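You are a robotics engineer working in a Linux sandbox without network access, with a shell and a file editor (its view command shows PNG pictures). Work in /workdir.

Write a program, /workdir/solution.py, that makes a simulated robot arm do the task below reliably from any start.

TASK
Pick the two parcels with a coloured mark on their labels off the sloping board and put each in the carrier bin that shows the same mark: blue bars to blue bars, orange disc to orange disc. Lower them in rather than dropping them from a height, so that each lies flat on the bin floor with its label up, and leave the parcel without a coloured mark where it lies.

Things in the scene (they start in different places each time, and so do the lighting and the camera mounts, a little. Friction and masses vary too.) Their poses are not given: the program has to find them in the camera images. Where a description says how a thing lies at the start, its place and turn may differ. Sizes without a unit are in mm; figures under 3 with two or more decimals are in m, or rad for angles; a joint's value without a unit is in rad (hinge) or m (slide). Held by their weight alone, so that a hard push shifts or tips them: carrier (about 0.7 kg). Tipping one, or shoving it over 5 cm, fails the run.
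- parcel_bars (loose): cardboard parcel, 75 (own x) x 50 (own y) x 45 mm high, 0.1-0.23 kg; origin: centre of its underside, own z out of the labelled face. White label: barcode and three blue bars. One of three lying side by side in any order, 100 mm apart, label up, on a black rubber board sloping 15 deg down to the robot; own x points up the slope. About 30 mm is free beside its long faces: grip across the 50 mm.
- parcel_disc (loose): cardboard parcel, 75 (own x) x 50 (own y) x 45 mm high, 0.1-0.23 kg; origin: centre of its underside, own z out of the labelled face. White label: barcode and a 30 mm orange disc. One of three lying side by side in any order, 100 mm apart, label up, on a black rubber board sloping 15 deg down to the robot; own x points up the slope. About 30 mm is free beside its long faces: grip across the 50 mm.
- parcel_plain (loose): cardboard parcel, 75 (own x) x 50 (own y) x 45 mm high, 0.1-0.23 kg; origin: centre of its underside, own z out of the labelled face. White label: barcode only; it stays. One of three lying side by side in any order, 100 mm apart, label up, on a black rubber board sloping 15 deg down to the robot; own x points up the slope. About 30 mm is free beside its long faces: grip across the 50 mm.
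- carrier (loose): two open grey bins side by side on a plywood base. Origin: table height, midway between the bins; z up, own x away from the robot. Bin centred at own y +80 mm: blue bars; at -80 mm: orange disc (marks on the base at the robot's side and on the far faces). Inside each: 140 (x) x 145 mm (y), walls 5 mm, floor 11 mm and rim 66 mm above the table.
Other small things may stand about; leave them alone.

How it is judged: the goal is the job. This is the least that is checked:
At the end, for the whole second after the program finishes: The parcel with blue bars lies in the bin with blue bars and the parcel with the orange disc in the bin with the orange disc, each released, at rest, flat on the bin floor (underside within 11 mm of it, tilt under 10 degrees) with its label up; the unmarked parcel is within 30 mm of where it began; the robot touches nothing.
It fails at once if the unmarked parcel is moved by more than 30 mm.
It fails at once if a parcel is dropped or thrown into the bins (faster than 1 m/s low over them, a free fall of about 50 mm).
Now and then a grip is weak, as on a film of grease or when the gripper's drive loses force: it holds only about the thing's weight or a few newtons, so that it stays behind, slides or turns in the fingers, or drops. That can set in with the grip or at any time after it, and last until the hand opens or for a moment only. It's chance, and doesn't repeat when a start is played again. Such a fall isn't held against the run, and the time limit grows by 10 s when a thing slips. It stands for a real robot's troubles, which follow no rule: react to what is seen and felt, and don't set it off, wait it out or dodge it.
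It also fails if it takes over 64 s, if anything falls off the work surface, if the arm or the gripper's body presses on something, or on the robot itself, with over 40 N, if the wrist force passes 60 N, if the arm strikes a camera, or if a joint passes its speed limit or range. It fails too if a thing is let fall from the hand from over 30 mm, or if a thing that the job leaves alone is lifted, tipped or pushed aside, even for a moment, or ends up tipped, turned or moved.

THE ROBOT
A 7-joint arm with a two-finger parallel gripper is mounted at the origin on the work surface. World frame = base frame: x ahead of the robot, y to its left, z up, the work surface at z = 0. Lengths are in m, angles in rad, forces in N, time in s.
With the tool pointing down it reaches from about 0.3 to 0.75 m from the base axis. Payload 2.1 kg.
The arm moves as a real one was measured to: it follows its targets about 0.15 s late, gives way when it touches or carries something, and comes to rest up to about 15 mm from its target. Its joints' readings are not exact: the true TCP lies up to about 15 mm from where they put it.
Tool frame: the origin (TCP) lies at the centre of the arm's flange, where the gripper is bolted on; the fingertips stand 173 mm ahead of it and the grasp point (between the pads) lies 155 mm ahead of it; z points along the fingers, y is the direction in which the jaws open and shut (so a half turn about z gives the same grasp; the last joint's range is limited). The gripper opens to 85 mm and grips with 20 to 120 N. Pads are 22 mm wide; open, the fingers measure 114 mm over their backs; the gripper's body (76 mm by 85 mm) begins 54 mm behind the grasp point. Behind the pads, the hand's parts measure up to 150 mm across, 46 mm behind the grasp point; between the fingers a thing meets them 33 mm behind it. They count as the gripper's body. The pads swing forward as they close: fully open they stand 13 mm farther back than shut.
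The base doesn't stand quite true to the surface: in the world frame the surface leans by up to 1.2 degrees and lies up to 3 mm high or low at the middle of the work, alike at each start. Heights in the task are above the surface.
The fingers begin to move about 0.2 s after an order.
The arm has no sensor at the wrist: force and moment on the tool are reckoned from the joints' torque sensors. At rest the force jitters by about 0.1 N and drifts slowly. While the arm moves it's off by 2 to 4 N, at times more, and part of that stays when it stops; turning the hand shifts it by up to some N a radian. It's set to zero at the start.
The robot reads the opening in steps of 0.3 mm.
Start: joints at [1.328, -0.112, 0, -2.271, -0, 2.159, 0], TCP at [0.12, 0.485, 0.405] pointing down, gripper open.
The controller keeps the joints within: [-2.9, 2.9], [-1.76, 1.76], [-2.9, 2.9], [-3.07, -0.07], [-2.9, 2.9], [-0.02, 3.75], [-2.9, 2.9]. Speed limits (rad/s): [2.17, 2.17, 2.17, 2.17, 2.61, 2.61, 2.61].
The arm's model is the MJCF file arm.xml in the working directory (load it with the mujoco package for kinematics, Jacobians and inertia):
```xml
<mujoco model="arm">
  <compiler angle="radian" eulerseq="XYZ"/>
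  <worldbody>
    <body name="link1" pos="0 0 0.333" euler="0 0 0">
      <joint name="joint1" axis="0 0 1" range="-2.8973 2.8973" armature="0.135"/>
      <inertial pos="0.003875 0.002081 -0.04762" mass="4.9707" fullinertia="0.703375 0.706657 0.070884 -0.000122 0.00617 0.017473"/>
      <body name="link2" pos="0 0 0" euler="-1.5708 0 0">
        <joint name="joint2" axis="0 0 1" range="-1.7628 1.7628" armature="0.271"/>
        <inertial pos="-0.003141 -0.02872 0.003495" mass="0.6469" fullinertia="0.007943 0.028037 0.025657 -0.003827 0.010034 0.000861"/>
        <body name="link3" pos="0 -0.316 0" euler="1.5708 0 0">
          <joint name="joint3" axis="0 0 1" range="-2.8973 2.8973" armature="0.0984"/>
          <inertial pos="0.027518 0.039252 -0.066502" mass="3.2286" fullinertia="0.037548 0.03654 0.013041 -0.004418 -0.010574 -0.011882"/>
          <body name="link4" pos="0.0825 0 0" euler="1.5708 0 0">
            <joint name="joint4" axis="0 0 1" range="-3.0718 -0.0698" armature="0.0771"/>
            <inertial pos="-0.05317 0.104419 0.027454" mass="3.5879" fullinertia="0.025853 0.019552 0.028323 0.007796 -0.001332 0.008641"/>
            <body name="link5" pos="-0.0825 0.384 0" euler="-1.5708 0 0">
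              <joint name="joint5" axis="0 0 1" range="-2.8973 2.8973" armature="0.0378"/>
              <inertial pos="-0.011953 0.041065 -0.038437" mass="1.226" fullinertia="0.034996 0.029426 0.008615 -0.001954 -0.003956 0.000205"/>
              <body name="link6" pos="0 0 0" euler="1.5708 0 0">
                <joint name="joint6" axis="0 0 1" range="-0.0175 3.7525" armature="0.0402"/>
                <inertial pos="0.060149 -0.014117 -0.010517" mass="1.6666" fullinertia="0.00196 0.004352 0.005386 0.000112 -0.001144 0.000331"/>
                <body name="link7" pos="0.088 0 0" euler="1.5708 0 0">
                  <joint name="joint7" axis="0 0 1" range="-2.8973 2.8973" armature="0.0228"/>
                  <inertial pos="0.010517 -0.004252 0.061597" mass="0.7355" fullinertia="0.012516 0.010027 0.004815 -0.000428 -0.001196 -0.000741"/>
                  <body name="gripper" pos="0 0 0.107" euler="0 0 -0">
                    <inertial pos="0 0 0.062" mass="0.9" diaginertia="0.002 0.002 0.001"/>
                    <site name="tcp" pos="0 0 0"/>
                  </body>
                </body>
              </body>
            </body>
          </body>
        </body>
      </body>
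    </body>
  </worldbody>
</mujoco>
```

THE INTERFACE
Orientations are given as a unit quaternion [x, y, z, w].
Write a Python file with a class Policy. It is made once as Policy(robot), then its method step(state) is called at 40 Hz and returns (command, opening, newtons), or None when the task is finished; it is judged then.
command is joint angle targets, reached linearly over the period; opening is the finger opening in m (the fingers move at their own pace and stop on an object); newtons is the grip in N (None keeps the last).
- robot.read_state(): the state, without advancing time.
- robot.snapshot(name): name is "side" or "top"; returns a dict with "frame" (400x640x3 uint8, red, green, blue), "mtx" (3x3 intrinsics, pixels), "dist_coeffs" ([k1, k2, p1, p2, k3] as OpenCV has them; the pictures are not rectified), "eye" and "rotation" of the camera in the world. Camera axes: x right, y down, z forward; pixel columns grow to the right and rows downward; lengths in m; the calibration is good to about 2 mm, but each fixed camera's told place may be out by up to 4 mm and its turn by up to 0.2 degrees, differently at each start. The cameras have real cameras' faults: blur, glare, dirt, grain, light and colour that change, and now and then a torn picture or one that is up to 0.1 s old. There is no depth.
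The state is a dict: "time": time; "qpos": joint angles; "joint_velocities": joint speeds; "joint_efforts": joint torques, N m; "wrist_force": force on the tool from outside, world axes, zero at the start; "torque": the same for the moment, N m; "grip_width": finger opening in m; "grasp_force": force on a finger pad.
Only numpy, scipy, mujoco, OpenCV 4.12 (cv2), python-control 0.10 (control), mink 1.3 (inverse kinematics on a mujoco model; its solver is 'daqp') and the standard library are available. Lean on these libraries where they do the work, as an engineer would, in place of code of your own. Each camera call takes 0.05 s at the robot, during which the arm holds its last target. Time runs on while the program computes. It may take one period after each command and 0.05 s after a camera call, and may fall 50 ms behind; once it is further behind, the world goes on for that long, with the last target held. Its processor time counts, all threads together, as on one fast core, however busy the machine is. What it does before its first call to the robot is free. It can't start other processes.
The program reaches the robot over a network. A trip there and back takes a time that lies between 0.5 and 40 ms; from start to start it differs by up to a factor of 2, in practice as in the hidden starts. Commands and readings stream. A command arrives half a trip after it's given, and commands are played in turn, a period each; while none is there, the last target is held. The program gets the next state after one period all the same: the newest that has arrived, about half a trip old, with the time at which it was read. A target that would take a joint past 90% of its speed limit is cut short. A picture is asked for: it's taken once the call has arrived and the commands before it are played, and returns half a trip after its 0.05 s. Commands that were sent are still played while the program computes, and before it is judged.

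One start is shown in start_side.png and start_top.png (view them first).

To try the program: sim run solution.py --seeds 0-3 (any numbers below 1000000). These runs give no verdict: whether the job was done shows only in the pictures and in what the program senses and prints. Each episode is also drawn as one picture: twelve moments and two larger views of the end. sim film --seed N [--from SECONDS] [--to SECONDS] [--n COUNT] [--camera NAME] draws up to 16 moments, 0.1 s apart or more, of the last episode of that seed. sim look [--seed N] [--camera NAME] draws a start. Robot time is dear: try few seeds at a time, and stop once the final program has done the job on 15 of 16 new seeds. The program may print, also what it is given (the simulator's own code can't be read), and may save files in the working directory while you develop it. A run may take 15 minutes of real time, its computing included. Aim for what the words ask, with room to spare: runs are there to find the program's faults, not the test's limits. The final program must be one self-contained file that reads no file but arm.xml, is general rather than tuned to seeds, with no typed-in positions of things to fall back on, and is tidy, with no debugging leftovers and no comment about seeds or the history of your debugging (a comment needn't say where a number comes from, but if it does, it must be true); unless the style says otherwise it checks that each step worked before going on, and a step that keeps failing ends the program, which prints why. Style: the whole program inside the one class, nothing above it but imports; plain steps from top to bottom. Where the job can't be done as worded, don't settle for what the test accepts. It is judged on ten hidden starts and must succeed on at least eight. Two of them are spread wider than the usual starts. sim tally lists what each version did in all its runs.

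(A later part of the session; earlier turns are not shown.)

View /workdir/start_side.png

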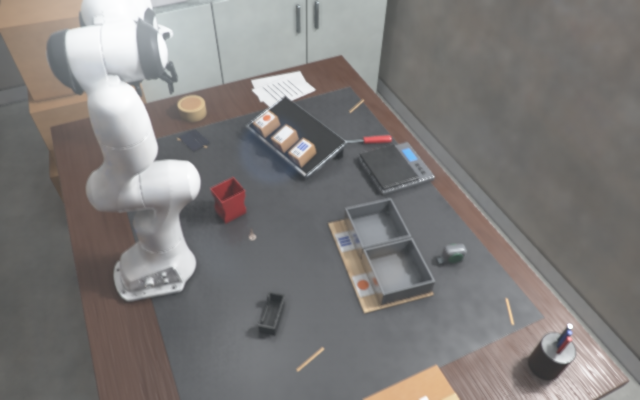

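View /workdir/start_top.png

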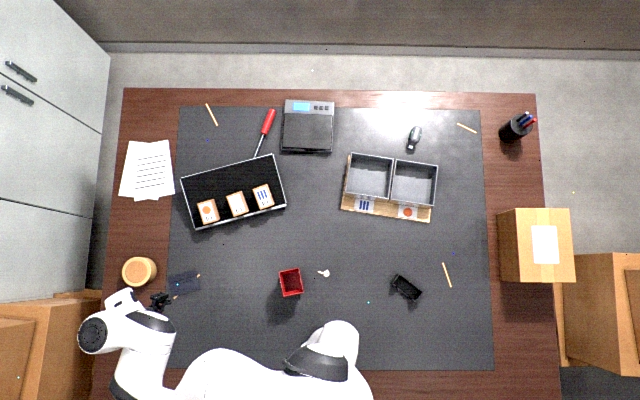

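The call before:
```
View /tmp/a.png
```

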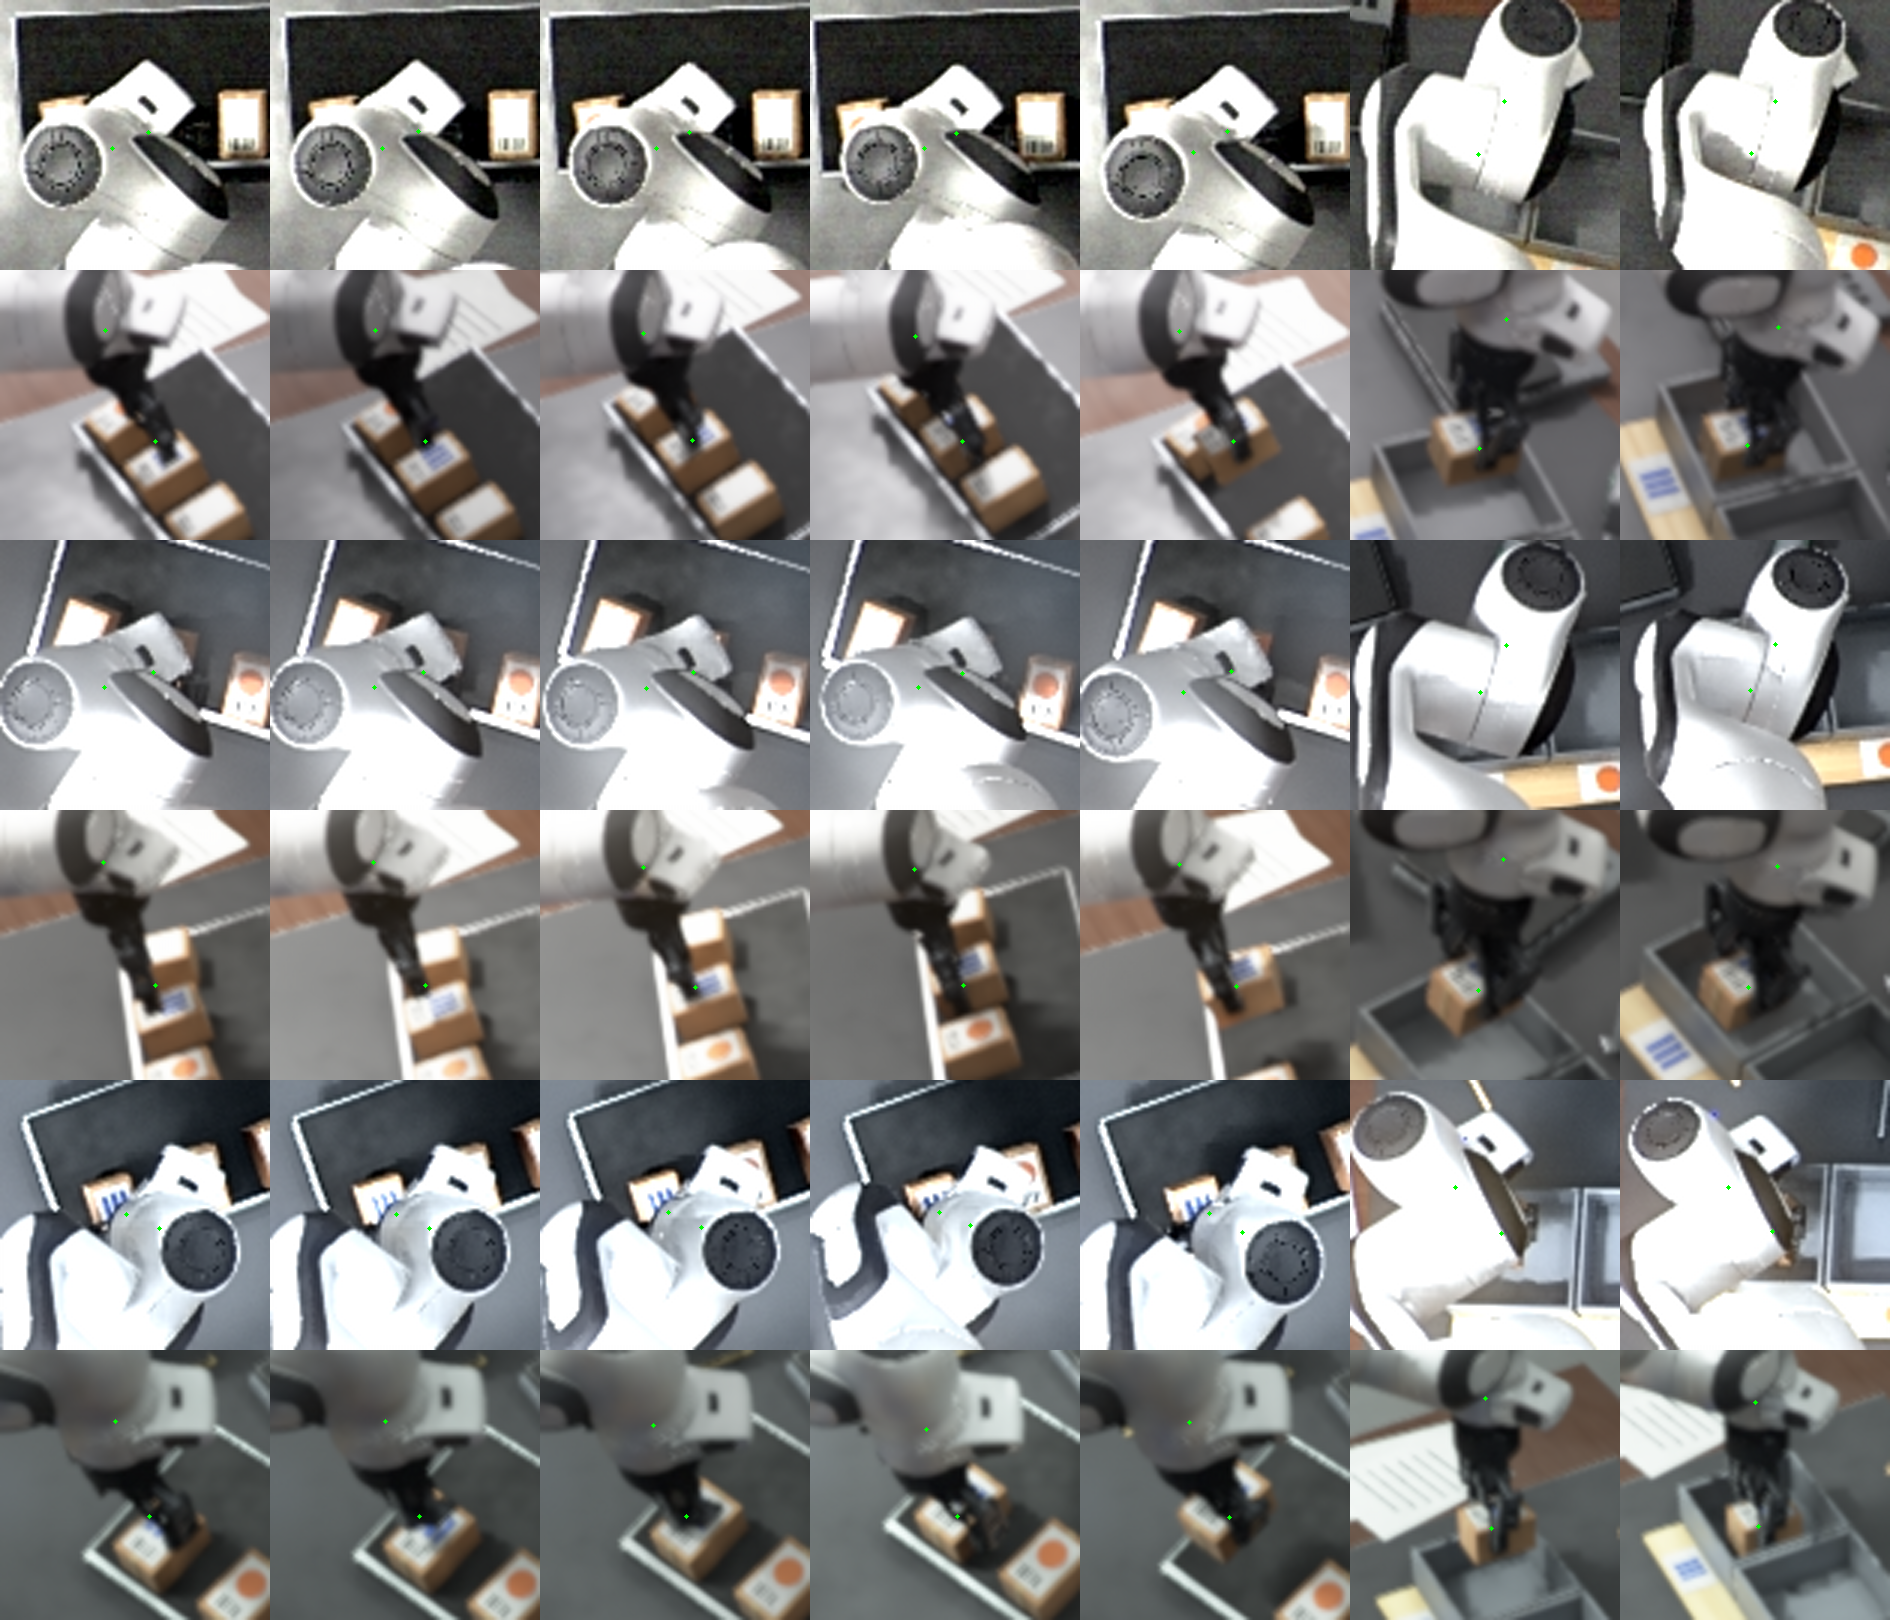

